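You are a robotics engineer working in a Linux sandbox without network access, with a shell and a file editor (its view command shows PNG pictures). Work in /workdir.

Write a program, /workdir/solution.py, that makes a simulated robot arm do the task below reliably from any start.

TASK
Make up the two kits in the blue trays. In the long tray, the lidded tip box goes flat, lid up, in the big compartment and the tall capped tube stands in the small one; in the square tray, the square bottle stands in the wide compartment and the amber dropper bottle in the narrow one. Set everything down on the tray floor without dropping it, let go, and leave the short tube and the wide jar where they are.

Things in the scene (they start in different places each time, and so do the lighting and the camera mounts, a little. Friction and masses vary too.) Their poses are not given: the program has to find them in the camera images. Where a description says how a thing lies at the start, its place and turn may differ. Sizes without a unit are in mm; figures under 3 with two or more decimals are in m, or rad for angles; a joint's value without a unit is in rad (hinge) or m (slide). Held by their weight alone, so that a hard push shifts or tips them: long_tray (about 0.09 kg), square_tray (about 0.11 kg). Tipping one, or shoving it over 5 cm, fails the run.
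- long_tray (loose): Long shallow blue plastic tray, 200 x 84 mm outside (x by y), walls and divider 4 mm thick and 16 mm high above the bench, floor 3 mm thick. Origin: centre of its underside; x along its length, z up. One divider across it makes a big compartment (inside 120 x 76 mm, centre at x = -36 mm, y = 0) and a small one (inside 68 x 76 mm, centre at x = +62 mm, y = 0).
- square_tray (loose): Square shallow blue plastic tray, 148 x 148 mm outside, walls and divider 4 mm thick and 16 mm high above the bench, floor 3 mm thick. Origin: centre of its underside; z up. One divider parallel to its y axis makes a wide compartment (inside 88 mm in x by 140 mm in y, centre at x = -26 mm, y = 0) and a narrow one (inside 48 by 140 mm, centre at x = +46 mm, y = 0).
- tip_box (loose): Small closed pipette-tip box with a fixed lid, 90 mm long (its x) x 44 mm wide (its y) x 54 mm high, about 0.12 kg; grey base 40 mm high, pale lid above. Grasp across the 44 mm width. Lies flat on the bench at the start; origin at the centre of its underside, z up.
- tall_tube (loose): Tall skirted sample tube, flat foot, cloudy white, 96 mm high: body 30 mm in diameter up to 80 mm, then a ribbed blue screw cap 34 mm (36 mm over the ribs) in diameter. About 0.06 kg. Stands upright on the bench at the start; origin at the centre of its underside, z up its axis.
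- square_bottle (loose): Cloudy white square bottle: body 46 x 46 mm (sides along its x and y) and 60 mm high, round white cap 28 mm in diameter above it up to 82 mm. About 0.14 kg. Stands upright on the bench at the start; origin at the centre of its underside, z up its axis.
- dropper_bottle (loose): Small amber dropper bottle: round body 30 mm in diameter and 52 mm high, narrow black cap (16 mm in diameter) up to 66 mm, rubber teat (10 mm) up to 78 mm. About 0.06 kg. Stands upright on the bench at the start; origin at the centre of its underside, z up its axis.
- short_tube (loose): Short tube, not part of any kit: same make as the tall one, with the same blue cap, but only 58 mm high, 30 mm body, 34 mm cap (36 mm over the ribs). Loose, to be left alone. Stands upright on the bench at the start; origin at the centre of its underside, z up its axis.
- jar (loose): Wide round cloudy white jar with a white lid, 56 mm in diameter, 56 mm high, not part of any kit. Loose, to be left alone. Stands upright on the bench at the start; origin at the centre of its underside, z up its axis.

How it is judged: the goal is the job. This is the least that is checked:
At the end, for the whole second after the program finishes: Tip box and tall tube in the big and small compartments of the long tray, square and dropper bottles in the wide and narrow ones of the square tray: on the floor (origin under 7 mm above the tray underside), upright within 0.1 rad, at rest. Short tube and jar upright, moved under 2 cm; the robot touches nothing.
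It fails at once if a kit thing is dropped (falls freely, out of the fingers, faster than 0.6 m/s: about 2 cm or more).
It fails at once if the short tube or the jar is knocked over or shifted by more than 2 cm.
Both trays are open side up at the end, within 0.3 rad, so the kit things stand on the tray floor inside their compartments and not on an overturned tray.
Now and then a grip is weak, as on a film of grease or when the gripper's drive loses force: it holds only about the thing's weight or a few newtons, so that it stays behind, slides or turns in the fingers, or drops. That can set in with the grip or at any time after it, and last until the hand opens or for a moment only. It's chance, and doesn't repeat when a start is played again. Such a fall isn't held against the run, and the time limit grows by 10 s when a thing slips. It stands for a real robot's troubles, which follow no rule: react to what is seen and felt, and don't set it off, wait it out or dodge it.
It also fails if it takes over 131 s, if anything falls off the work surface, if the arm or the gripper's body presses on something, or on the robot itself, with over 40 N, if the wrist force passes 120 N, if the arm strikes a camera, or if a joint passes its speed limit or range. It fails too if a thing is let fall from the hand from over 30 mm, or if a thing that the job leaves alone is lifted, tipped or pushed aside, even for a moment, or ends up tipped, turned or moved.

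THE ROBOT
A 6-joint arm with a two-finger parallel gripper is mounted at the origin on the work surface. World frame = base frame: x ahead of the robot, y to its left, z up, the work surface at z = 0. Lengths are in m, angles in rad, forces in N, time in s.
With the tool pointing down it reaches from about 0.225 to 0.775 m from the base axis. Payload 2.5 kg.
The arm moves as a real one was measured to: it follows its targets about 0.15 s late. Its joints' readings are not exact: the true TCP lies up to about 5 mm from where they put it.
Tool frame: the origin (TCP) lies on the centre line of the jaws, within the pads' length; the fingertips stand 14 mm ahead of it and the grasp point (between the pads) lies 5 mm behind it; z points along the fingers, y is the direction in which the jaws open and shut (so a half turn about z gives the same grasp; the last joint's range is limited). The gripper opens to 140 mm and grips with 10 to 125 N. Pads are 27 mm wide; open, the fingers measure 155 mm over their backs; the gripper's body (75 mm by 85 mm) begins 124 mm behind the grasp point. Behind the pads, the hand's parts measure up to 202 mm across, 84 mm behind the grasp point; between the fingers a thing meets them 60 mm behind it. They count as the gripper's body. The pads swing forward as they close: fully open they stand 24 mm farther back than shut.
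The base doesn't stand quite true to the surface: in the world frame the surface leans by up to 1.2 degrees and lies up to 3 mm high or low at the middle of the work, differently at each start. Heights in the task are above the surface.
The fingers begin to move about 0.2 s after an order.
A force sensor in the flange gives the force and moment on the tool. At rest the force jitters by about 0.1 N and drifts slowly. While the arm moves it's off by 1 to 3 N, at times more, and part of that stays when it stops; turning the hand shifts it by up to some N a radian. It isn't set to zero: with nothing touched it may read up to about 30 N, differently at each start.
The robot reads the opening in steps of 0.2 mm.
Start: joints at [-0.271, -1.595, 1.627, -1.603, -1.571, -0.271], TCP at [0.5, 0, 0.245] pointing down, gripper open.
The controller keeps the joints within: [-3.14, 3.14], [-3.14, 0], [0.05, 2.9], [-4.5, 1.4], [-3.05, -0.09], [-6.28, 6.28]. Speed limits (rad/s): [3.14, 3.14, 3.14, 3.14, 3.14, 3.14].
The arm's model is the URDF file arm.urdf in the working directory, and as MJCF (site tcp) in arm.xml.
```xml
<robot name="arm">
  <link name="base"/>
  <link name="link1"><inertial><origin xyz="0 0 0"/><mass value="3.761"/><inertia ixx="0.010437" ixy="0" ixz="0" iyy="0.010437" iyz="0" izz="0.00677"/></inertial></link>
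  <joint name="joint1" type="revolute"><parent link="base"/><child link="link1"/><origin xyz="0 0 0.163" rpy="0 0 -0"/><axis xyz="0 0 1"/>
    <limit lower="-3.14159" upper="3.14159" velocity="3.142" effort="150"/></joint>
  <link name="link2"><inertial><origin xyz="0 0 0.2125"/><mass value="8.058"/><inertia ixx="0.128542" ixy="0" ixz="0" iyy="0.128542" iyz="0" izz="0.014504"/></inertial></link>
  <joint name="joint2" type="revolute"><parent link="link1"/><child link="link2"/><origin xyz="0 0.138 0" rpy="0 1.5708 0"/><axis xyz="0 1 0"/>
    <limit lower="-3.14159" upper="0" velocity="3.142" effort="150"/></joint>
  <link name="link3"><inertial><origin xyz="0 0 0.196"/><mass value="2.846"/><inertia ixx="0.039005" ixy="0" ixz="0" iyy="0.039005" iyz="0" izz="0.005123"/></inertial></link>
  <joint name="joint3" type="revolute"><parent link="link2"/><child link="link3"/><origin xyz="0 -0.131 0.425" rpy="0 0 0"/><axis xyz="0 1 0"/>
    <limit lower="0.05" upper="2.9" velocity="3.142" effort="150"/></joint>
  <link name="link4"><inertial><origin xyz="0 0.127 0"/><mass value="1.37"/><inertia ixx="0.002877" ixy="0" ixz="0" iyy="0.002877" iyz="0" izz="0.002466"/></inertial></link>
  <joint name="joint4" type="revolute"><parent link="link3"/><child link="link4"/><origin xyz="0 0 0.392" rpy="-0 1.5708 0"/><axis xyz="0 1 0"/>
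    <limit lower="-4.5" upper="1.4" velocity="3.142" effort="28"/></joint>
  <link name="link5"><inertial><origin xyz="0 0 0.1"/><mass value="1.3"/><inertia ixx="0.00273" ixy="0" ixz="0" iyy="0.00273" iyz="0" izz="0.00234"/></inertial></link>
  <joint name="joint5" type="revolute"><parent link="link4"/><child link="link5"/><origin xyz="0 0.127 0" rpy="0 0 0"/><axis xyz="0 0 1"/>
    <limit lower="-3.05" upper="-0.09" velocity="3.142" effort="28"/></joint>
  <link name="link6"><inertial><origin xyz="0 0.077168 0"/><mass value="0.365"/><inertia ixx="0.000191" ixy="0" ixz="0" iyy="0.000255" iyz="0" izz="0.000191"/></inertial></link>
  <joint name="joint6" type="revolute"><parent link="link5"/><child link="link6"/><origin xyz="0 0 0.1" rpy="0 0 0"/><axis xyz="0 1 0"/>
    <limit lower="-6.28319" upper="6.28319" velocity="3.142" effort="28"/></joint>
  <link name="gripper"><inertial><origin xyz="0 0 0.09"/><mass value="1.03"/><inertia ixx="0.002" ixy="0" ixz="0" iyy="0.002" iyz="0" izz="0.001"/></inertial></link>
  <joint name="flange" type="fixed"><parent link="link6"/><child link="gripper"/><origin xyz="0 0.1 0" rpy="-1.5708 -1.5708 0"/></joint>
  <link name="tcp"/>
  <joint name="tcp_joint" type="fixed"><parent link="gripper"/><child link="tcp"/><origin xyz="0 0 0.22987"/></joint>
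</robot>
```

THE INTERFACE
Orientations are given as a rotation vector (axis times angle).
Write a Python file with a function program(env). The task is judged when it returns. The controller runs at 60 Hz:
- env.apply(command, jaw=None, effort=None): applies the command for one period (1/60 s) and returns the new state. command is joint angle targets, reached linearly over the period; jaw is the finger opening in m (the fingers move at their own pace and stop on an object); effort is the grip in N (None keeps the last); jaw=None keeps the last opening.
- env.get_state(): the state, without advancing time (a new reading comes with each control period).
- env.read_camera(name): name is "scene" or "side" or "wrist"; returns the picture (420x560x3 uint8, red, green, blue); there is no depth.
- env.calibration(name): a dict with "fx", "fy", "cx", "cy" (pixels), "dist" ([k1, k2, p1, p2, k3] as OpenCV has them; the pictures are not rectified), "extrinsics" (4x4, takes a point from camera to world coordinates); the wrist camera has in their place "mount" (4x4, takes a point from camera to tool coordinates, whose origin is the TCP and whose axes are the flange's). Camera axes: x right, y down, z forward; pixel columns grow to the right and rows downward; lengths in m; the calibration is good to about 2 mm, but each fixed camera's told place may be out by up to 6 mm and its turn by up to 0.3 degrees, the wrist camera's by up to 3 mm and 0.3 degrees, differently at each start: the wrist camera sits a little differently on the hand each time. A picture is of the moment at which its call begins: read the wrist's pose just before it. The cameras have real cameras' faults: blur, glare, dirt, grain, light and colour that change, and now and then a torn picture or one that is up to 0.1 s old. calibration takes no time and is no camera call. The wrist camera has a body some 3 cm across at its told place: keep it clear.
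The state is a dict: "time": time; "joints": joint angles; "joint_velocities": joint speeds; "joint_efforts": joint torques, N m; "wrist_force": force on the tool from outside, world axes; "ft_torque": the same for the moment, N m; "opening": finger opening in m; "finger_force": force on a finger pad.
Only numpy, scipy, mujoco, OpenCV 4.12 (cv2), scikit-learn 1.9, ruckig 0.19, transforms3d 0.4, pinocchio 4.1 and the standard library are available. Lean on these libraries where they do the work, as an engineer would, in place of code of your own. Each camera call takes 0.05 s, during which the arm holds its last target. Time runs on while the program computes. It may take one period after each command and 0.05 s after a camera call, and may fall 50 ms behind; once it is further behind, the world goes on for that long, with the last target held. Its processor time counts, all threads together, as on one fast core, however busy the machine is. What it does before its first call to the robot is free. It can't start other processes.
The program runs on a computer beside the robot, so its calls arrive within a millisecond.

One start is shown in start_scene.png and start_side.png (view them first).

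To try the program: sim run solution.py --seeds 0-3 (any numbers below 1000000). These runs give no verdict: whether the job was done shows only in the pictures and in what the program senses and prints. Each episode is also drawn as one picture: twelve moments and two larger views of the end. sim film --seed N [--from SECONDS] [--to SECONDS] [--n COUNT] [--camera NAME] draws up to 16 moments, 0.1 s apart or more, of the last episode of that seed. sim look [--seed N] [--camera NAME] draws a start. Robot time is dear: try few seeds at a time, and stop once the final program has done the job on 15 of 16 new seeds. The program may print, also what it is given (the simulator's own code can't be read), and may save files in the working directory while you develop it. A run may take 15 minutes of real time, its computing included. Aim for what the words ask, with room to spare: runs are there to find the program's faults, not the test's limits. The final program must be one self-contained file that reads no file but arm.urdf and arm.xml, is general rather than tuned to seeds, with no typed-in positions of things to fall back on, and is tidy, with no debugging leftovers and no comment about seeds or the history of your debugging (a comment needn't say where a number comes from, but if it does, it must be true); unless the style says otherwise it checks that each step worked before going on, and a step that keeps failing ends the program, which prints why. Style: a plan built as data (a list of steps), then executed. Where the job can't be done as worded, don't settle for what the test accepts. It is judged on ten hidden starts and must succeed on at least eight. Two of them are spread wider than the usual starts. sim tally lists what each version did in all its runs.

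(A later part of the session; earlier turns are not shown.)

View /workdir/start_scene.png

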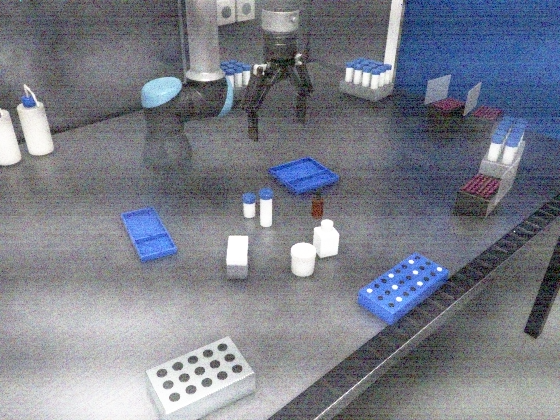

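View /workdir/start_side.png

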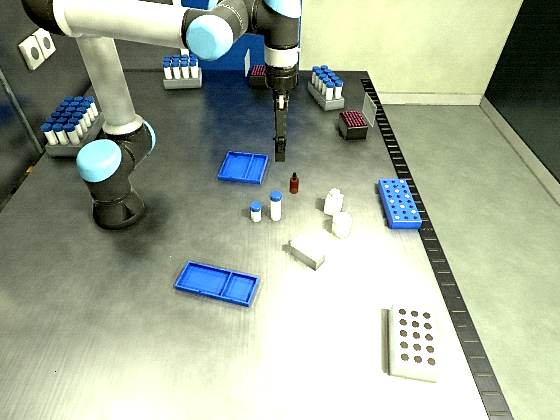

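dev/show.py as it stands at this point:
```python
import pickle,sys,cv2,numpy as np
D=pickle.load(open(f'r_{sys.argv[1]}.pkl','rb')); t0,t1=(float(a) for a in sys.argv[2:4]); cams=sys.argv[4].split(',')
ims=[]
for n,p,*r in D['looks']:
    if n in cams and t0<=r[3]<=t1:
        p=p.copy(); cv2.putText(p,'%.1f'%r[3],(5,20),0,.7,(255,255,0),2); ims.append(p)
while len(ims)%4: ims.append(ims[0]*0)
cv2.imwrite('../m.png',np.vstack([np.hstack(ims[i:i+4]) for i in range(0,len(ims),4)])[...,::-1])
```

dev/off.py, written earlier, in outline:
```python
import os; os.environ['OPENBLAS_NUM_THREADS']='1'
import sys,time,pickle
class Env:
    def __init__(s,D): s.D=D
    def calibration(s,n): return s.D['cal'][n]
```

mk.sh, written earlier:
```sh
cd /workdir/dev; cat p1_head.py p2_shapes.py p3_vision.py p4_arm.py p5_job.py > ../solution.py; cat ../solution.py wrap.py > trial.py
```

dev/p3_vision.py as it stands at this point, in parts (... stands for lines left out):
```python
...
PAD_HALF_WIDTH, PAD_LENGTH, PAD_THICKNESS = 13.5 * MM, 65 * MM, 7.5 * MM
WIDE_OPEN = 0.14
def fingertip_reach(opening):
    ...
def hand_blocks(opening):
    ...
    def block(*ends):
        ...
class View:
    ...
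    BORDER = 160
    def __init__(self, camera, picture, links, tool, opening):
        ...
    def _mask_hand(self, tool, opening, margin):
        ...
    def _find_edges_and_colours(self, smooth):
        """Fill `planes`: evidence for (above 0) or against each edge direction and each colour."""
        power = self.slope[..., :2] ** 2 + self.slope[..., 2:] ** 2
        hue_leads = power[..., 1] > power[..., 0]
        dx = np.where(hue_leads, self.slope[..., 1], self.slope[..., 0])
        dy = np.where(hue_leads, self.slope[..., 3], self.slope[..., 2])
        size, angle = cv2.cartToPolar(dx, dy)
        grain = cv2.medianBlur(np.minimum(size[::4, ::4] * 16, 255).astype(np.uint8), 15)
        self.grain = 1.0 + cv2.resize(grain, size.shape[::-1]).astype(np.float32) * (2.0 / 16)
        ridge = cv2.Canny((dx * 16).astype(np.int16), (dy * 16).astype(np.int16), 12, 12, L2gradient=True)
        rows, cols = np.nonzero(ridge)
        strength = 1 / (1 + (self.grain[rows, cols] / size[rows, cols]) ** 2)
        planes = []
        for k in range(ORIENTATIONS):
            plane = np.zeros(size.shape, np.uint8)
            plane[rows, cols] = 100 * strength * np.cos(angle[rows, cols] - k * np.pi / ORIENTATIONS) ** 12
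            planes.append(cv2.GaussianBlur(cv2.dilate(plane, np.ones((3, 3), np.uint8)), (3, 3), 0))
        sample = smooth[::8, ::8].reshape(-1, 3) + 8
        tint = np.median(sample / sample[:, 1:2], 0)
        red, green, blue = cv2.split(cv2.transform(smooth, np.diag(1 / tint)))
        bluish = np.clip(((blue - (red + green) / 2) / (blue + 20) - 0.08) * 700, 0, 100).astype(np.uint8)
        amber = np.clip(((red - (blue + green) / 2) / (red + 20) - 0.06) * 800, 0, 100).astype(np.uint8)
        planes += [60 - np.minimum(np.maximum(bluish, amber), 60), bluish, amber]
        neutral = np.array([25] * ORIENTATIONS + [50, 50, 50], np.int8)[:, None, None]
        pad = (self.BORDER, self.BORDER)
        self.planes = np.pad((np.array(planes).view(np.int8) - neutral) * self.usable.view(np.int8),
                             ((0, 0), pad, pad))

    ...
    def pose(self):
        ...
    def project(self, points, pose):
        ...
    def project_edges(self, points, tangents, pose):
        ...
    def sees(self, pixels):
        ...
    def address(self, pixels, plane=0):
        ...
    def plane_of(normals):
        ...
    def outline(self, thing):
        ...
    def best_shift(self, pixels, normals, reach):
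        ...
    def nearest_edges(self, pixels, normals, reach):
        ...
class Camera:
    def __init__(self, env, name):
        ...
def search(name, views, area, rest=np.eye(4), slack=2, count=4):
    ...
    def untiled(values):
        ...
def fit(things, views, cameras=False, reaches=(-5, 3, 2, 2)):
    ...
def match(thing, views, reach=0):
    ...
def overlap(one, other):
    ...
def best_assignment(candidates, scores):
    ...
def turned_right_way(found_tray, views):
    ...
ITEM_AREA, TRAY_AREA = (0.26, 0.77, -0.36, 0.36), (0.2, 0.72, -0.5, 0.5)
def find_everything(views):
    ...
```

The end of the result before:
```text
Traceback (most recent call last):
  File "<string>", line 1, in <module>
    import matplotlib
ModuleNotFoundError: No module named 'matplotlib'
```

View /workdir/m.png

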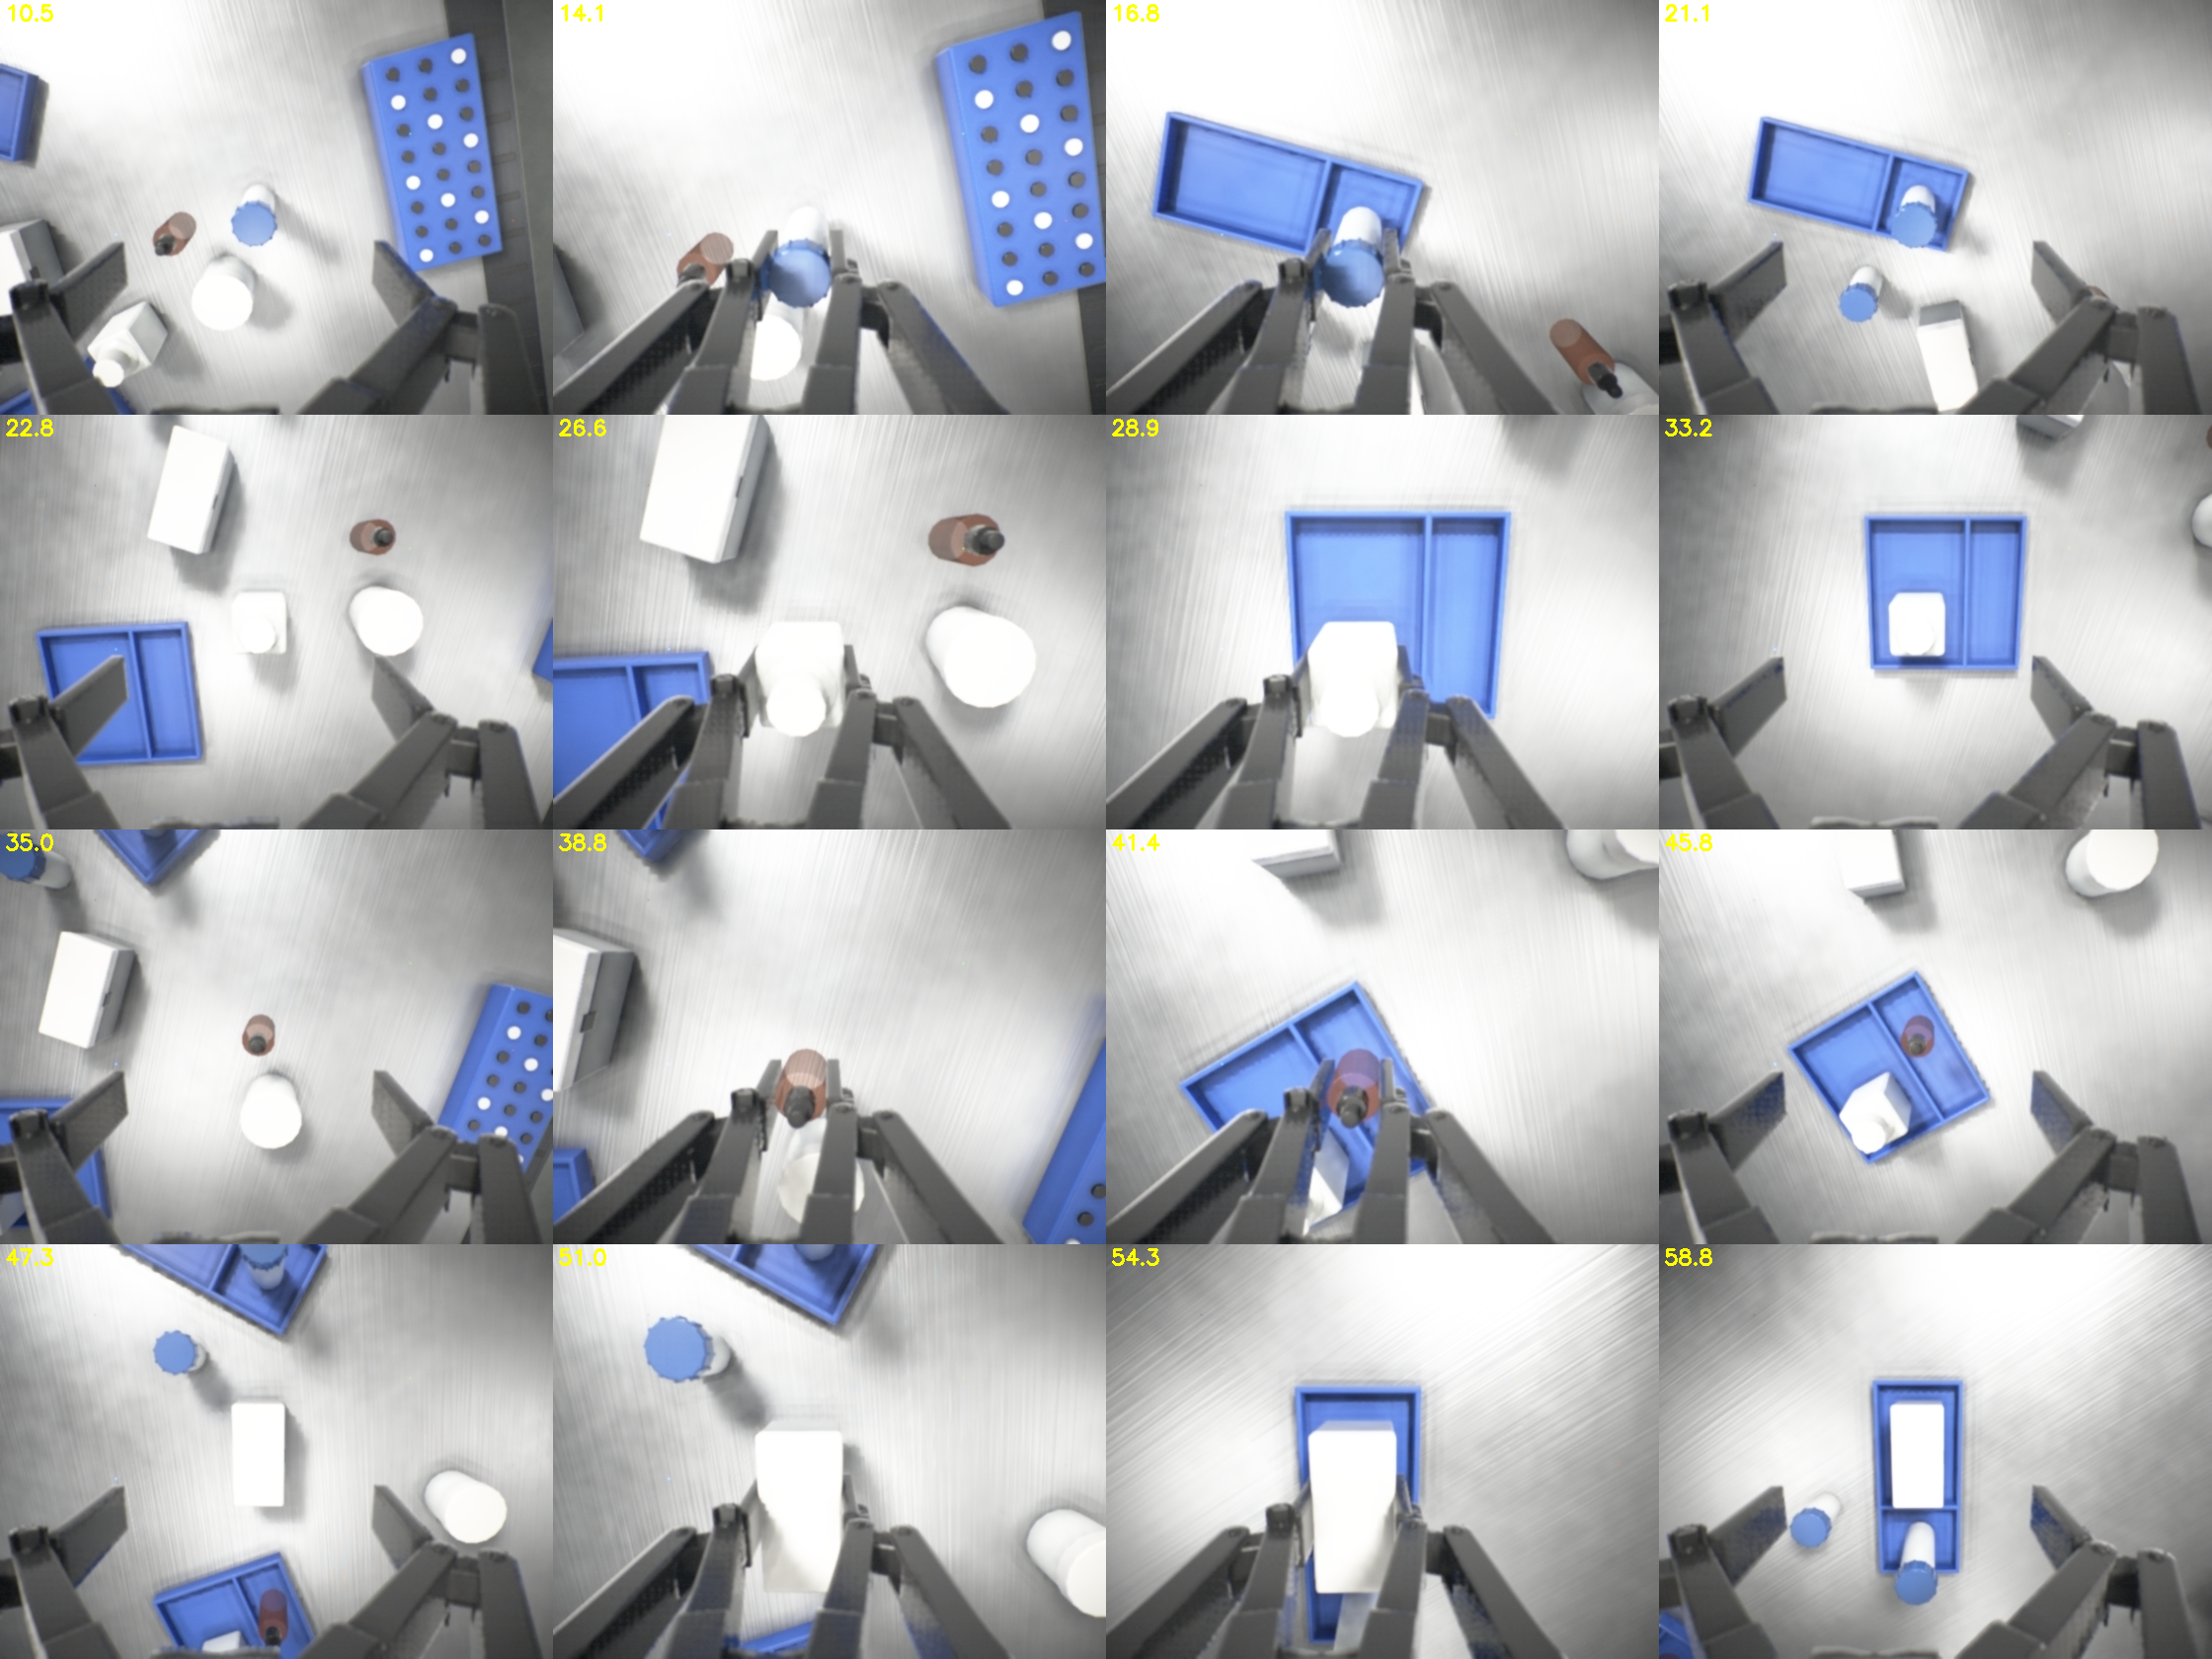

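```bash
cd /workdir/dev; sed -i 's|amber = np.clip(((red - (blue + green) / 2) / (red + 20) - 0.06) \* 800|amber = np.clip(((red - green) / (red + 20) - 0.04) * 900|' p3_vision.py; sh mk.sh; cd ..; time sim run dev/trial.py --seeds 2-9
```

```text
seed 2: ran (65.89 s, 2.26 s of it while the program computed)
  peaks (forces smoothed over 0.04 s; joint_speed as a share of its limit): {'wrist_N': 12.84, 'joint_speed': 0.63}
  printed:
          hold 0.36 [-0.3 -0.3 -0.9  1.4  8.2 -0. ] rival 0.36 [-0.3 -0.3 -0.9] w=32.5
      13.7 s  carrying tall_tube 27 mm above the bench
          hold 0.35 [-0.3 -0.1 -1.2 -0.2 11.5  0.1] rival 0.35 [-0.3 -0.1 -1.2] w=32.5
      19.8 s  touch False at -4.7
      21.4 s  tall_tube True 0.31 off [0.0025 0.0008 0.    ]
          hold 0.26 [-0.5 -0.2 -2.4 -0.6 -0.6 -0.6] rival 0.26 [-0.5 -0.2 -2.4] w=45.1
      27.0 s  carrying square_bottle 27 mm above the bench
          hold 0.12 [ -0.3   0.1  -1.6  -1.5 -16.6  -0.5] rival 0.12 [-0.3  0.1 -1.6] w=45.1
      33.6 s  touch True at -1.1
      35.3 s  square_bottle True 0.23 off [ 0.0003 -0.0002 -0.    ]
          hold 0.13 [  0.8  -0.1  -2.7  -0.6 -15.7   0. ] rival 0.13 [ 0.8 -0.1 -2.7] w=28.2
      41.5 s  carrying dropper_bottle 27 mm above the bench
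          hold 0.10 [ 0.4 -0.5 -0.9  0.6 -4.4 -0. ] rival 0.10 [ 0.4 -0.5 -0.9] w=28.2
      48.5 s  touch True at -0.8
      50.3 s  dropper_bottle False 0.04 off [-0.0007  0.0003  0.    ]
          hold 0.33 [-0.   0.2  0.  -1.   8.2 -0.6] rival 0.33 [-0.   0.2  0. ] w=43.0
      55.8 s  carrying tip_box 27 mm above the bench
          hold 0.18 [-0.   0.2 -0.9 -0.5 -4.2 -1.2] rival 0.18 [-0.   0.2 -0.9] w=43.0
      62.4 s  touch True at 3.7
      64.1 s  tip_box True 0.21 off [0.0013 0.0005 0.    ]
      64.1 s  done
    id 1305230
seed 3: ran (63.49 s, 2.27 s of it while the program computed)
  peaks (forces smoothed over 0.04 s; joint_speed as a share of its limit): {'wrist_N': 12.31, 'joint_speed': 0.63}
  printed:
          hold 0.34 [ 0.   0.8 -0.4 -1.1 -4.7  0. ] rival 0.34 [ 0.   0.8 -0.4] w=32.4
      14.0 s  carrying tall_tube 27 mm above the bench
          hold 0.33 [-0.6  0.5  0.9 -1.1  1.9 -0. ] rival 0.33 [-0.6  0.5  0.9] w=32.4
      19.3 s  touch True at 0.3
      20.9 s  tall_tube True 0.32 off [ 0.0003 -0.0012  0.    ]
          hold 0.18 [ 0.2  0.1 -1.2 -0.2 -8.3 -1. ] rival 0.18 [ 0.2  0.1 -1.2] w=45.1
      26.5 s  carrying square_bottle 27 mm above the bench
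          hold 0.19 [  0.5   0.1  -2.2  -0.6 -10.5  -1.3] rival 0.19 [ 0.5  0.1 -2.2] w=45.1
      32.8 s  touch True at -0.0
      34.5 s  square_bottle True 0.26 off [ 0.0006  0.0004 -0.    ]
          hold 0.13 [  0.4   0.1  -1.4  -0.1 -13.7   0. ] rival 0.13 [ 0.4  0.1 -1.4] w=28.0
      39.7 s  carrying dropper_bottle 27 mm above the bench
          hold 0.09 [-0.1  0.1 -0.1  0.3 -8.8  0. ] rival 0.09 [-0.1  0.1 -0.1] w=28.0
      44.6 s  touch True at 1.5
      46.4 s  dropper_bottle False -0.01 off [-0.0003 -0.0001 -0.    ]
          hold 0.27 [-0.1  0.4 -0.7 -0.4 -9.1  0.9] rival 0.27 [-0.1  0.4 -0.7] w=42.8
      52.1 s  carrying tip_box 27 mm above the bench
          hold 0.23 [ 0.7  0.6 -3.2 -0.7  6.9  0.2] rival 0.23 [ 0.7  0.6 -3.2] w=42.8
      59.9 s  touch True at -2.5
      61.7 s  tip_box True 0.30 off [-0.0001  0.0001  0.    ]
      61.7 s  done
    id 1301027
seed 4: ran (61.73 s, 2.62 s of it while the program computed)
  peaks (forces smoothed over 0.04 s; joint_speed as a share of its limit): {'wrist_N': 10.15, 'joint_speed': 0.63}
  printed:
          hold 0.26 [-0.2  0.  -0.5  0.1  1.  -0. ] rival 0.26 [-0.2  0.  -0.5] w=32.5
      13.9 s  carrying tall_tube 27 mm above the bench
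          hold 0.36 [ 0.1  0.1 -1.   1.1  2.3  0. ] rival 0.36 [ 0.1  0.1 -1. ] w=32.5
      19.3 s  touch True at 0.4
      21.0 s  tall_tube True 0.33 off [0.0006 0.0004 0.    ]
          hold 0.28 [-0.4  0.2 -1.3 -1.9 -4.5  0.3] rival 0.28 [-0.4  0.2 -1.3] w=45.1
      26.3 s  carrying square_bottle 27 mm above the bench
          hold 0.13 [-0.8  0.1  0.2  0.5 -3.2 -1.4] rival 0.13 [-0.8  0.1  0.2] w=45.1
      32.8 s  touch True at 0.6
      34.5 s  square_bottle True 0.22 off [-0.0001  0.0008 -0.    ]
          hold 0.19 [  0.2  -0.4  -2.2  -0.2 -15.3  -0. ] rival 0.19 [ 0.2 -0.4 -2.2] w=28.2
      39.9 s  carrying dropper_bottle 27 mm above the bench
          hold 0.08 [-0.5 -0.4 -0.5 -0.5 -3.9 -0. ] rival 0.08 [-0.5 -0.4 -0.5] w=28.2
      44.8 s  touch True at 2.5
      46.6 s  dropper_bottle True 0.14 off [-0.0006  0.0007  0.    ]
          hold 0.35 [ 0.2 -0.3 -0.9  0.3  4.4 -0.6] rival 0.35 [ 0.2 -0.3 -0.9] w=43.0
      52.2 s  carrying tip_box 27 mm above the bench
          hold 0.16 [ 0.9  0.2 -3.  -0.6  6.2 -0.1] rival 0.16 [ 0.9  0.2 -3. ] w=43.0
      58.2 s  touch True at 0.9
      59.9 s  tip_box True 0.29 off [ 0.0009 -0.0005  0.    ]
      59.9 s  done
    id 1342311
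seed 5: ran (61.75 s, 2.3 s of it while the program computed)
  peaks (forces smoothed over 0.04 s; joint_speed as a share of its limit): {'wrist_N': 14.66, 'joint_speed': 0.63}
  printed:
          hold 0.31 [ 0.1 -0.3 -0.8  1.2 -0.2  0. ] rival 0.31 [ 0.1 -0.3 -0.8] w=32.5
      13.9 s  carrying tall_tube 27 mm above the bench
          hold 0.33 [-0.9 -0.6  1.4  1.5  9.4  0. ] rival 0.33 [-0.9 -0.6  1.4] w=32.5
      19.1 s  touch True at -1.2
      20.7 s  tall_tube True 0.27 off [-0.001   0.0003 -0.    ]
          hold 0.22 [-0.4  0.5 -1.5 -1.4 -1.5 -0.1] rival 0.22 [-0.4  0.5 -1.5] w=45.1
      26.3 s  carrying square_bottle 27 mm above the bench
          hold 0.15 [-0.2  0.5 -2.2 -2.1 -1.8 -0.8] rival 0.15 [-0.2  0.5 -2.2] w=45.1
      31.7 s  touch True at 3.3
      33.4 s  square_bottle True 0.20 off [-0.0027 -0.0006 -0.    ]
          hold 0.12 [  0.5   0.5  -3.8   1.  -19.1  -0. ] rival 0.12 [ 0.5  0.5 -3.8] w=28.2
      39.1 s  carrying dropper_bottle 27 mm above the bench
          hold -0.01 [ -0.2   0.4  -1.7   1.1 -11.3   0. ] rival -0.01 [-0.2  0.4 -1.7] w=28.2
      44.6 s  touch True at 2.7
      46.4 s  dropper_bottle False -0.05 off [ 0.0009 -0.0015 -0.    ]
          hold 0.31 [-0.1  0.3 -2.1 -0.1 -5.2 -0.7] rival 0.31 [-0.1  0.3 -2.1] w=43.0
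      51.6 s  carrying tip_box 27 mm above the bench
          hold 0.16 [ 0.2  0.7 -3.   0.6  0.3  1.2] rival 0.16 [ 0.2  0.7 -3. ] w=43.0
      58.2 s  touch True at -1.4
      60.0 s  tip_box True 0.34 off [ 0.0042 -0.0012  0.    ]
      60.0 s  done
    id 1269223
seed 6: ran (64.63 s, 2.27 s of it while the program computed)
  peaks (forces smoothed over 0.04 s; joint_speed as a share of its limit): {'wrist_N': 10.35, 'joint_speed': 0.63}
  printed:
          hold 0.28 [-0.8 -0.   1.3  1.2  8.8 -0. ] rival 0.28 [-0.8 -0.   1.3] w=32.4
      14.1 s  carrying tall_tube 27 mm above the bench
          hold 0.31 [ 0.2 -0.2 -0.6  1.1  5.8  0.1] rival 0.31 [ 0.2 -0.2 -0.6] w=32.4
      20.9 s  touch True at 0.7
      22.6 s  tall_tube True 0.33 off [0.0004 0.0003 0.    ]
          hold 0.25 [-0.7  0.2 -0.6 -0.8  1.2 -1. ] rival 0.25 [-0.7  0.2 -0.6] w=44.9
      28.2 s  carrying square_bottle 27 mm above the bench
          hold 0.12 [-0.7  0.1 -0.2 -0.3  1.2  0.5] rival 0.12 [-0.7  0.1 -0.2] w=44.9
      34.2 s  touch True at 1.3
      35.9 s  square_bottle True 0.19 off [ 0.0002  0.0011 -0.    ]
          hold 0.18 [-0.2  0.2 -1.  -1.7 -9.6  0. ] rival 0.18 [-0.2  0.2 -1. ] w=28.0
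      41.7 s  carrying dropper_bottle 27 mm above the bench
          hold 0.08 [-0.6 -0.1 -0.1 -0.3 -8.6 -0. ] rival 0.08 [-0.6 -0.1 -0.1] w=28.0
      47.9 s  touch True at 0.9
      49.7 s  dropper_bottle True 0.13 off [-0.0002  0.0006  0.    ]
          hold 0.23 [-0.7  0.1 -1.3 -0.2 17.5  0.5] rival 0.23 [-0.7  0.1 -1.3] w=42.8
      55.0 s  carrying tip_box 27 mm above the bench
          hold 0.24 [-0.3  0.1  1.6 -0.1 -0.3  1.2] rival 0.24 [-0.3  0.1  1.6] w=42.8
      61.1 s  touch True at 3.9
      62.9 s  tip_box True 0.38 off [0.001  0.0005 0.    ]
      62.9 s  done
    id 1300465
seed 7: ran (41.41 s, 2.04 s of it while the program computed)
  peaks (forces smoothed over 0.04 s; joint_speed as a share of its limit): {'wrist_N': 7.13, 'joint_speed': 0.63}
  printed:
          hold 0.33 [ 0.4 -0.7 -0.5 -1.1 -2.   0.1] rival 0.33 [ 0.4 -0.7 -0.5] w=32.4
      13.9 s  carrying tall_tube 27 mm above the bench
          hold 0.31 [-0.6 -0.4  0.6  1.   5.5  0. ] rival 0.31 [-0.6 -0.4  0.6] w=32.4
      19.1 s  touch True at -0.6
      20.8 s  tall_tube True 0.33 off [-0.0001 -0.0008  0.    ]
          hold 0.22 [  0.1   0.2  -1.2  -3.  -10.5   0.1] rival 0.22 [ 0.1  0.2 -1.2] w=45.1
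      26.6 s  carrying square_bottle 27 mm above the bench
          hold 0.14 [  0.3   0.2  -2.   -3.3 -12.7  -0.5] rival 0.14 [ 0.3  0.2 -2. ] w=45.1
      31.1 s  touch True at 0.3
      32.8 s  square_bottle True 0.21 off [ 0.0004  0.0004 -0.    ]
          hold -0.01 [-1.3 -0.2  5.8  0.5 57.2  0. ] rival 0.27 [ 0.7 -0.3 26.9] w=28.0
      38.6 s  dropper_bottle has shifted in the fingers
      38.6 s  FAILED lift dropper_bottle: it slid down in the fingers
    id 1231461
seed 8: ran (30.07 s, 1.88 s of it while the program computed)
  peaks (forces smoothed over 0.04 s; joint_speed as a share of its limit): {'wrist_N': 11.22, 'joint_speed': 0.63}
  printed:
          hold 0.40 [-0.9 -0.4  1.6  0.3  4.7 -0. ] rival 0.40 [-0.9 -0.4  1.6] w=32.5
      13.8 s  carrying tall_tube 27 mm above the bench
          hold 0.31 [ 0.5 -0.1 -0.9 -0.1 -3.6  0.1] rival 0.31 [ 0.5 -0.1 -0.9] w=32.5
      20.0 s  touch True at 2.4
      21.6 s  tall_tube True 0.36 off [ 0.0003 -0.001   0.    ]
          hold 0.01 [ 1.2 -0.  -0.6 -0.3  7.9 -0.5] rival 0.20 [-0.1  0.  26.4] w=45.1
      27.3 s  square_bottle has shifted in the fingers
      27.3 s  FAILED lift square_bottle: it slid down in the fingers
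    id 1309690
seed 9: ran (61.87 s, 2.28 s of it while the program computed)
  peaks (forces smoothed over 0.04 s; joint_speed as a share of its limit): {'wrist_N': 15.18, 'joint_speed': 0.63}
  printed:
          hold 0.33 [ 0.2 -0.1 -1.1  1.2 -2.4 -0. ] rival 0.33 [ 0.2 -0.1 -1.1] w=32.4
      13.8 s  carrying tall_tube 27 mm above the bench
          hold 0.31 [-1.1 -0.4  0.6 -0.2 13.5  0. ] rival 0.31 [-1.1 -0.4  0.6] w=32.4
      19.0 s  touch True at -0.1
      20.7 s  tall_tube True 0.31 off [-0.0004 -0.0004  0.    ]
          hold 0.24 [-0.6  0.1 -1.6 -1.3 -5.8 -0.7] rival 0.24 [-0.6  0.1 -1.6] w=45.1
      25.9 s  carrying square_bottle 27 mm above the bench
          hold 0.16 [-0.7  0.  -1.5 -1.7 -3.8  0. ] rival 0.16 [-0.7  0.  -1.5] w=45.1
      31.9 s  touch True at 1.5
      33.6 s  square_bottle True 0.21 off [0.     0.0004 0.    ]
          hold 0.16 [  0.5   0.2  -1.4   0.  -14.   -0. ] rival 0.16 [ 0.5  0.2 -1.4] w=28.0
      39.4 s  carrying dropper_bottle 27 mm above the bench
          hold 0.11 [  0.6   0.3  -2.    0.2 -13.    0. ] rival 0.11 [ 0.6  0.3 -2. ] w=28.0
      45.7 s  touch True at 2.0
      47.5 s  dropper_bottle False 0.09 off [-0.0002  0.0001 -0.    ]
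          hold 0.39 [-0.4 -0.2 -1.9 -0.3 -3.1 -1. ] rival 0.39 [-0.4 -0.2 -1.9] w=43.0
      52.9 s  carrying tip_box 27 mm above the bench
          hold 0.25 [-0.5 -0.  -1.8  0.3 -8.6  1. ] rival 0.25 [-0.5 -0.  -1.8] w=43.0
      58.4 s  touch True at -0.1
      60.1 s  tip_box True 0.38 off [-0.0002 -0.0004  0.    ]
      60.1 s  done
    id 1313144
seed 2 drawn, picture: /workdir/pics/film_21_2.png
seed 3 drawn, picture: /workdir/pics/film_21_3.png
seed 4 drawn, picture: /workdir/pics/film_21_4.png
seed 5 drawn, picture: /workdir/pics/film_21_5.png
seed 6 drawn, picture: /workdir/pics/film_21_6.png
seed 7 drawn, picture: /workdir/pics/film_21_7.png
seed 8 drawn, picture: /workdir/pics/film_21_8.png
seed 9 drawn, picture: /workdir/pics/film_21_9.png
8 run

real	3m19.388s
user	0m0.030s
sys	0m0.000s
```

```bash
cd /workdir/dev; cat > plot.py <<'E'
import pickle,sys,cv2,numpy as np
rows=[]
for a in sys.argv[1:]:
    k,t0,t1=a.split(':');t0,t1=float(t0),float(t1)
    L=pickle.load(open(f'r_{k}.pkl','rb'))['log'];L=L[(L[:,0]>t0)&(L[:,0]<t1)]
    im=np.full((300,1600,3),255,np.uint8);x=(L[:,0]-t0)/(t1-t0)*1600
    for y in range(0,300,50):cv2.line(im,(0,y),(1600,y),(220,220,220))
    for t in range(int(t0)+1,int(t1)+1):cv2.putText(im,str(t),(int((t-t0)/(t1-t0)*1600),295),0,.4,0)
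    for v,c in ((300-L[:,1]*2000,(0,0,0)),(300-L[:,2]*4,(0,160,0)),(150-(L[:,5]-L[0,5])*10,(0,0,255)),(100-(L[:,3]-L[0,3])*10,(255,0,0)),(50-(L[:,4]-L[0,4])*10,(255,160,0))):
        cv2.polylines(im,[np.c_[x,v].astype(np.int32)],False,c)
    cv2.putText(im,k,(5,20),0,.6,0);rows.append(im)
cv2.imwrite('../p.png',np.vstack(rows))
E
python plot.py 1305230:11:22 1305230:52:64 1231461:35:40 1309690:23:29 1269223:23:34; python show.py 1269223 39 47 wrist,scene,side
```

View /workdir/p.png

View /workdir/m.png

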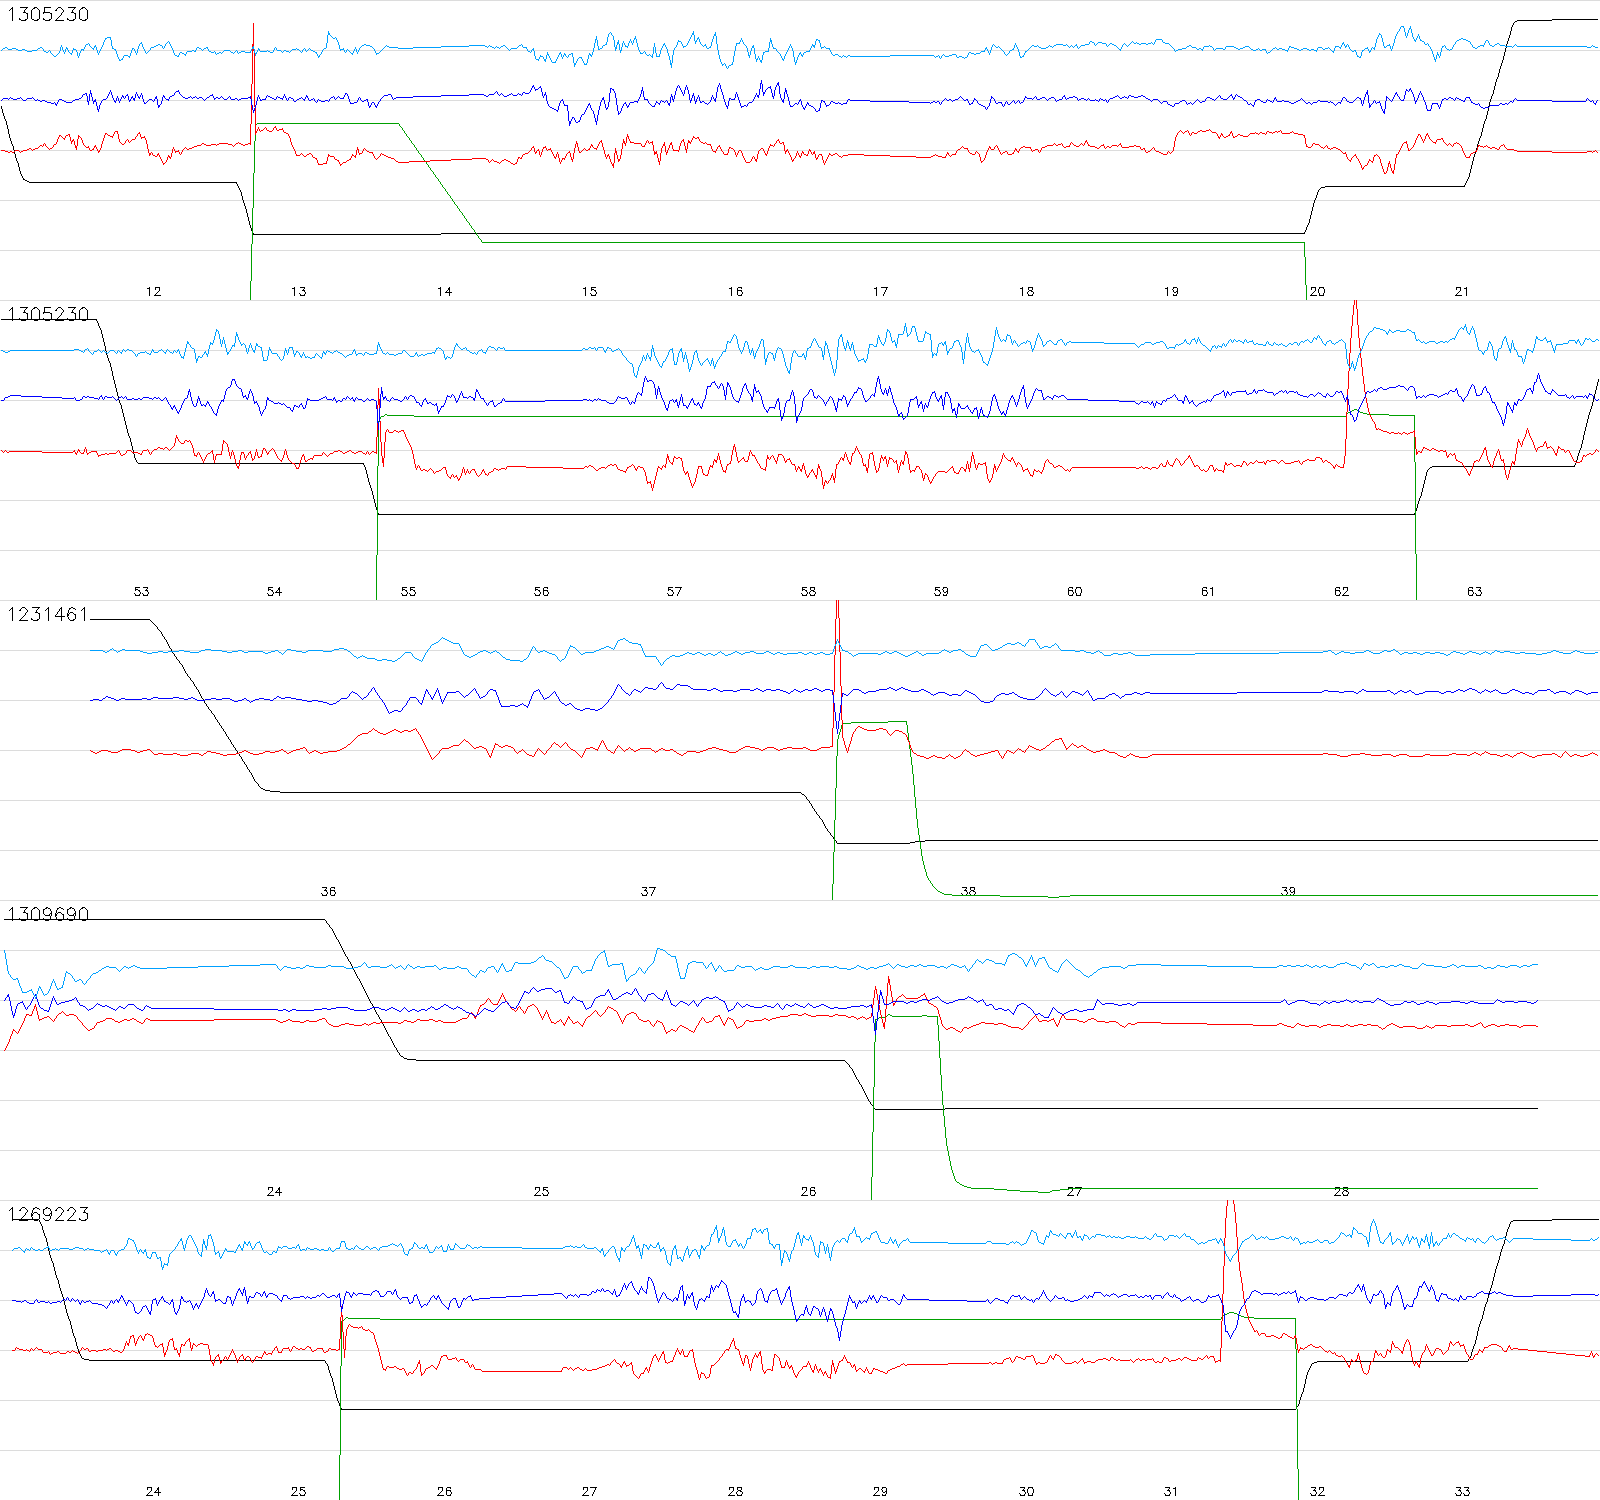

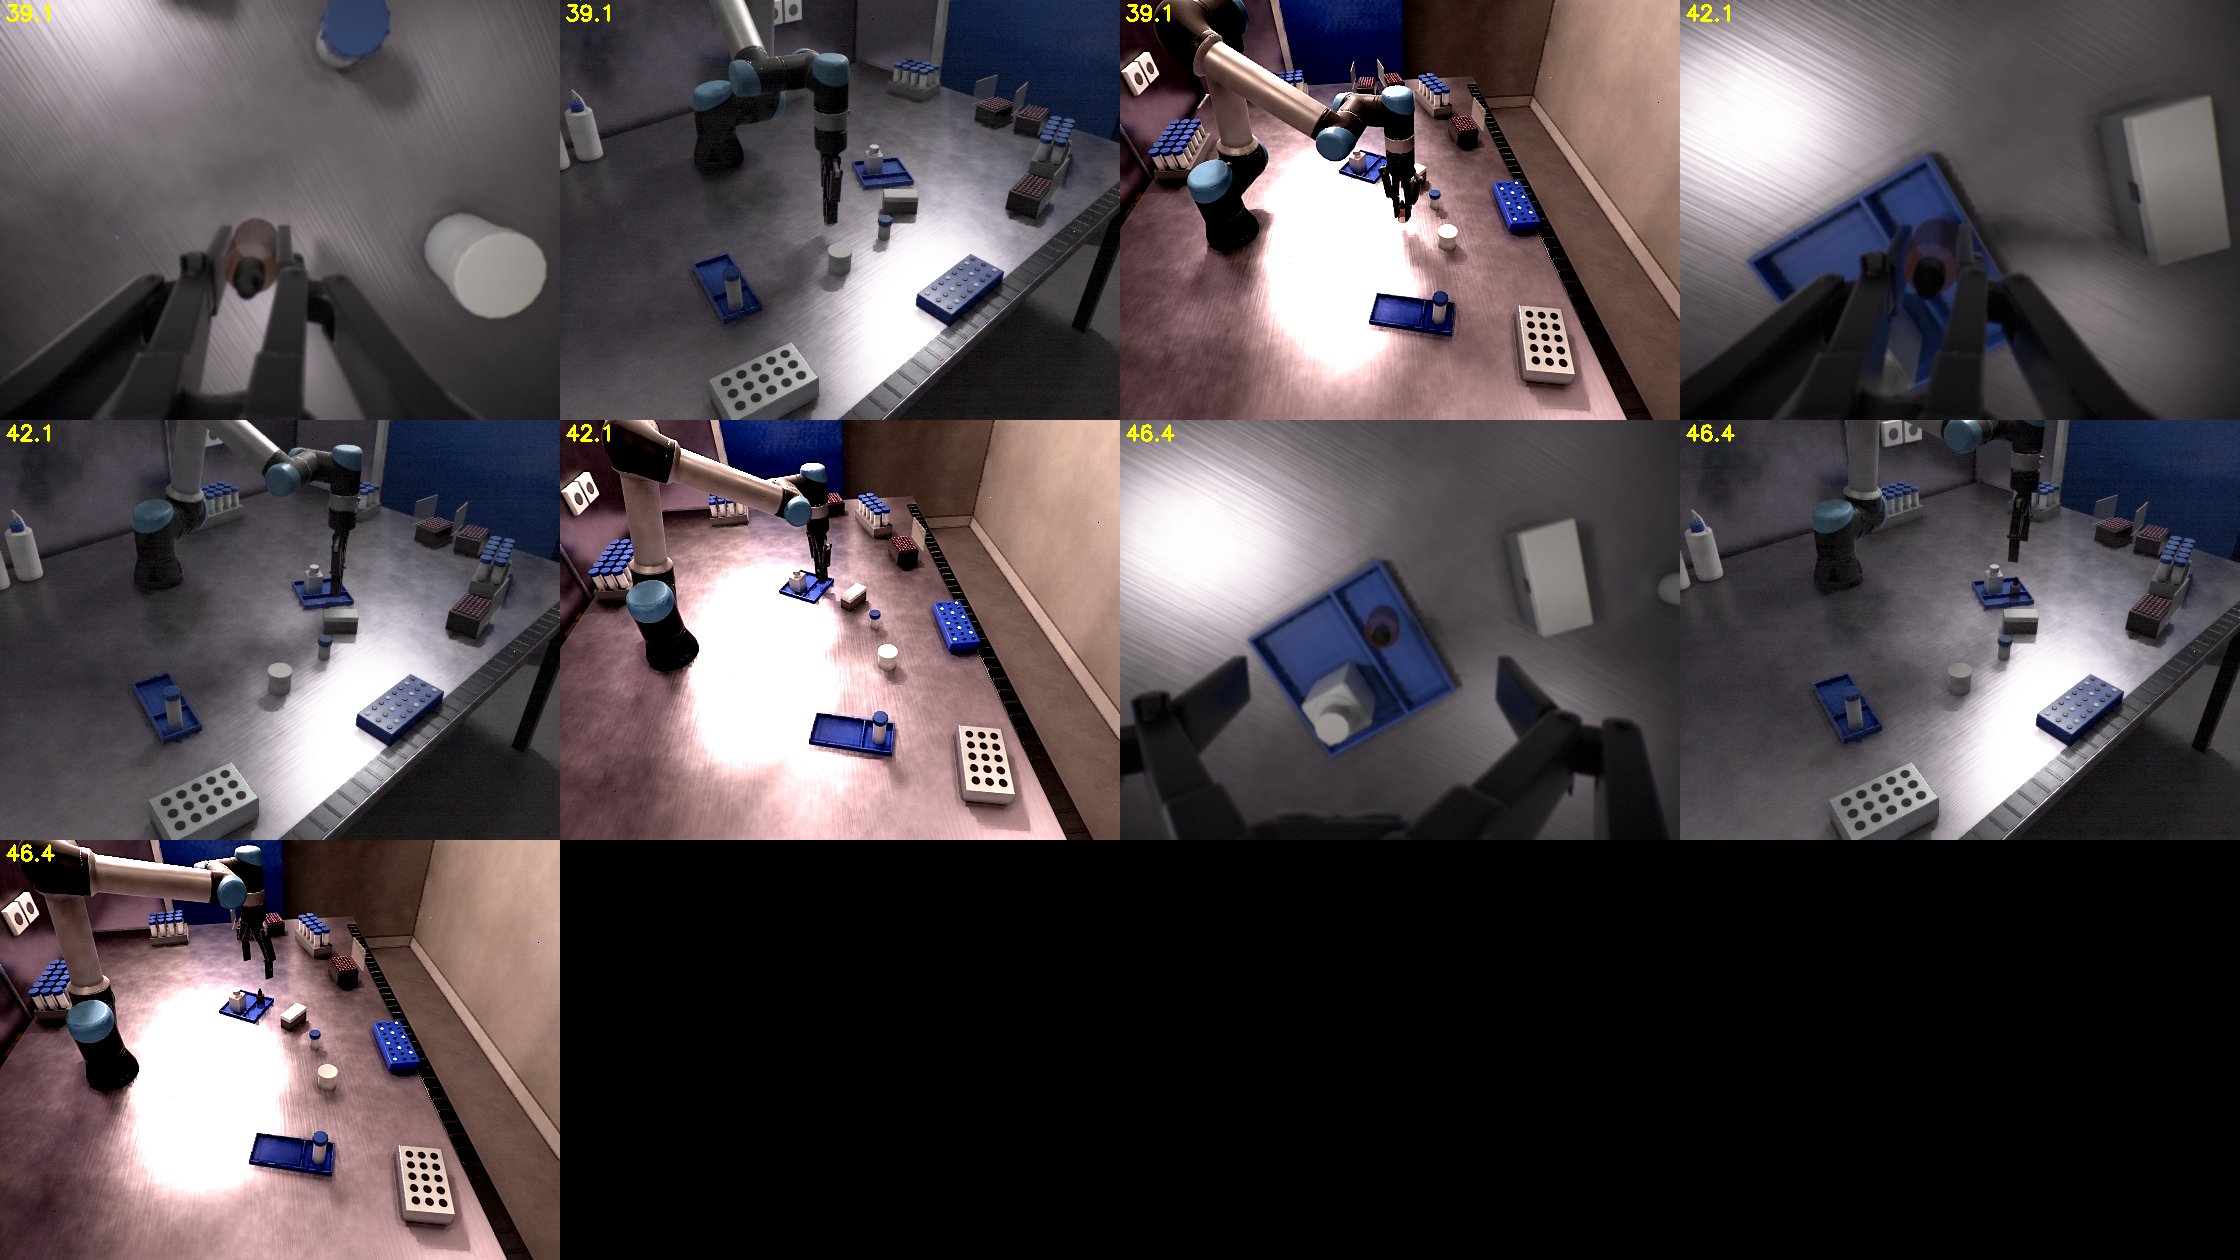

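```bash
cd /workdir/dev; cat > off2.py <<'E'
from off import *
import glob
def views_of(D):
    cams={n:Camera(Env(D),n) for n in D['cal']}; groups={}
    for n,p,P,T,o,t,th,g in D['looks']: groups.setdefault(round(t,2),[]).append((n,p,P,T,o,th,g))
    for t,G in groups.items():
        yield t,(lambda G=G:[View(cams[n],p,[P],T,o) for n,p,P,T,o,th,g in G]),G[0][3],G[0][4],G[0][5],G[0][6]
if __name__=='__main__':
  np.set_printoptions(precision=2)
  for f in sorted(glob.glob('r_*.pkl')):
    D=pickle.load(open(f,'rb'));L=list(views_of(D))[5:]
    for k,name in enumerate(("tall_tube","square_bottle","dropper_bottle","tip_box")):
        if len(L)<4*k+4: break
        t,V,T,o,th,g=L[4*k+3];V=V()
        a=Thing(name,th[name]);fit([a],V,reaches=(-8,3,2))
        false=[]
        for dx,dy in((0,.04),(0,-.04),(.03,0),(-.03,0)):
            b=Thing(name,th[name]@flat(dx,dy));fit([b],V[:1],reaches=(-8,3,2));false.append(match(b,V[:1],1))
        trn='long_tray' if k in(0,3) else 'square_tray'
        s0=L[0][4][trn]; 
        print(f,'%-15s'%name,np.array([match(a,[v],1) for v in V]),'false',np.array(false),'tray at slot',np.linalg.solve(s0,th[trn])[:2,3]*1e3)
E
python off2.py
```

```text
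import 5.008635759353638
r_1231461.pkl tall_tube       [0.2  0.25 0.37] false [ 0.02 -0.33 -0.09 -0.09] tray at slot [-0.59  1.63]
r_1231461.pkl square_bottle   [0.18 0.17 0.16] false [-0.28 -0.08 -0.22 -0.19] tray at slot [0.18 1.38]
r_1259766.pkl tall_tube       [0.23 0.21 0.37] false [-0.03 -0.26 -0.02  0.13] tray at slot [0.47 1.16]
r_1259766.pkl square_bottle   [0.18 0.07 0.15] false [-0.22 -0.23 -0.18 -0.1 ] tray at slot [-0.83  1.23]
r_1259766.pkl dropper_bottle  [-0.08  0.16  0.16] false [-0.29 -0.3  -0.27 -0.32] tray at slot [-2.21  1.28]
r_1259766.pkl tip_box         [0.41 0.18 0.24] false [0.03 0.13 0.12 0.03] tray at slot [0.56 0.74]
r_1269223.pkl tall_tube       [0.23 0.16 0.25] false [ 0.   -0.28 -0.15 -0.12] tray at slot [-1.82  0.14]
r_1269223.pkl square_bottle   [0.29 0.11 0.06] false [-0.22 -0.2  -0.16 -0.1 ] tray at slot [2.39 0.02]
r_1269223.pkl dropper_bottle  [-0.05  0.01 -0.04] false [-0.26 -0.3  -0.31 -0.3 ] tray at slot [ 0.63 -0.48]
r_1269223.pkl tip_box         [0.43 0.13 0.22] false [0.04 0.17 0.02 0.06] tray at slot [-0.11  0.58]
r_1300465.pkl tall_tube       [0.21 0.3  0.33] false [ 0.03 -0.32 -0.12 -0.09] tray at slot [-2.97  2.32]
r_1300465.pkl square_bottle   [0.21 0.06 0.18] false [-0.27 -0.1  -0.18 -0.16] tray at slot [0.26 1.63]
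r_1300465.pkl dropper_bottle  [0.09 0.05 0.18] false [-0.28 -0.3  -0.29 -0.32] tray at slot [-1.23  1.7 ]
r_1300465.pkl tip_box         [0.43 0.25 0.23] false [0.04 0.15 0.17 0.03] tray at slot [-2.65  2.37]
r_1301027.pkl tall_tube       [0.17 0.35 0.29] false [-0.04 -0.27 -0.11 -0.03] tray at slot [0.04 1.57]
r_1301027.pkl square_bottle   [0.28 0.21 0.12] false [-0.27 -0.11 -0.22 -0.17] tray at slot [-0.18  0.7 ]
r_1301027.pkl dropper_bottle  [-0.01  0.08 -0.08] false [-0.28 -0.31 -0.29 -0.29] tray at slot [-1.46  0.41]
r_1301027.pkl tip_box         [0.44 0.15 0.07] false [0.02 0.14 0.16 0.07] tray at slot [0.07 1.42]
r_1301322.pkl tall_tube       [0.24 0.11 0.26] false [ 0.02 -0.29 -0.15 -0.21] tray at slot [-0.43  2.65]
r_1301322.pkl square_bottle   [0.14 0.12 0.13] false [-0.26 -0.11 -0.19 -0.18] tray at slot [ 0.63 -1.  ]
r_1301322.pkl dropper_bottle  [0.05 0.05 0.11] false [-0.27 -0.28 -0.25 -0.28] tray at slot [-0.02 -0.9 ]
r_1301322.pkl tip_box         [0.33 0.13 0.11] false [ 0.02  0.13  0.2  -0.01] tray at slot [-1.45  2.97]
r_1305230.pkl tall_tube       [0.15 0.32 0.31] false [ 0.05 -0.23 -0.14 -0.19] tray at slot [-0.39 -1.98]
r_1305230.pkl square_bottle   [0.26 0.17 0.11] false [-0.19 -0.18 -0.17 -0.18] tray at slot [-0.18  0.27]
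r_1305230.pkl dropper_bottle  [ 0.01  0.12 -0.01] false [-0.32 -0.28 -0.3  -0.29] tray at slot [-1.81  1.64]
r_1305230.pkl tip_box         [0.31 0.1  0.07] false [ 0.13 -0.01  0.04  0.14] tray at slot [-1.07 -0.84]
r_1309690.pkl tall_tube       [0.25 0.27 0.38] false [ 0.01 -0.28 -0.05 -0.02] tray at slot [-1.1  -0.46]
r_1313144.pkl tall_tube       [0.24 0.24 0.29] false [-0.1  -0.28 -0.01 -0.  ] tray at slot [-0.41  2.07]
r_1313144.pkl square_bottle   [0.28 0.09 0.12] false [-0.26 -0.11 -0.19 -0.19] tray at slot [0.73 0.32]
r_1313144.pkl dropper_bottle  [0.02 0.16 0.05] false [-0.32 -0.29 -0.28 -0.31] tray at slot [-0.48  0.23]
r_1313144.pkl tip_box         [0.45 0.24 0.19] false [0.04 0.16 0.13 0.07] tray at slot [-0.16  0.89]
r_1342311.pkl tall_tube       [0.26 0.29 0.25] false [ 0.02 -0.23 -0.   -0.17] tray at slot [-0.7   0.04]
r_1342311.pkl square_bottle   [0.29 0.09 0.12] false [-0.22 -0.33 -0.18 -0.09] tray at slot [0.05 1.65]
r_1342311.pkl dropper_bottle  [0.08 0.09 0.17] false [-0.28 -0.31 -0.3  -0.32] tray at slot [-1.24  1.39]
r_1342311.pkl tip_box         [0.36 0.11 0.19] false [0.04 0.13 0.12 0.02] tray at slot [ 0.4  -0.08]
```

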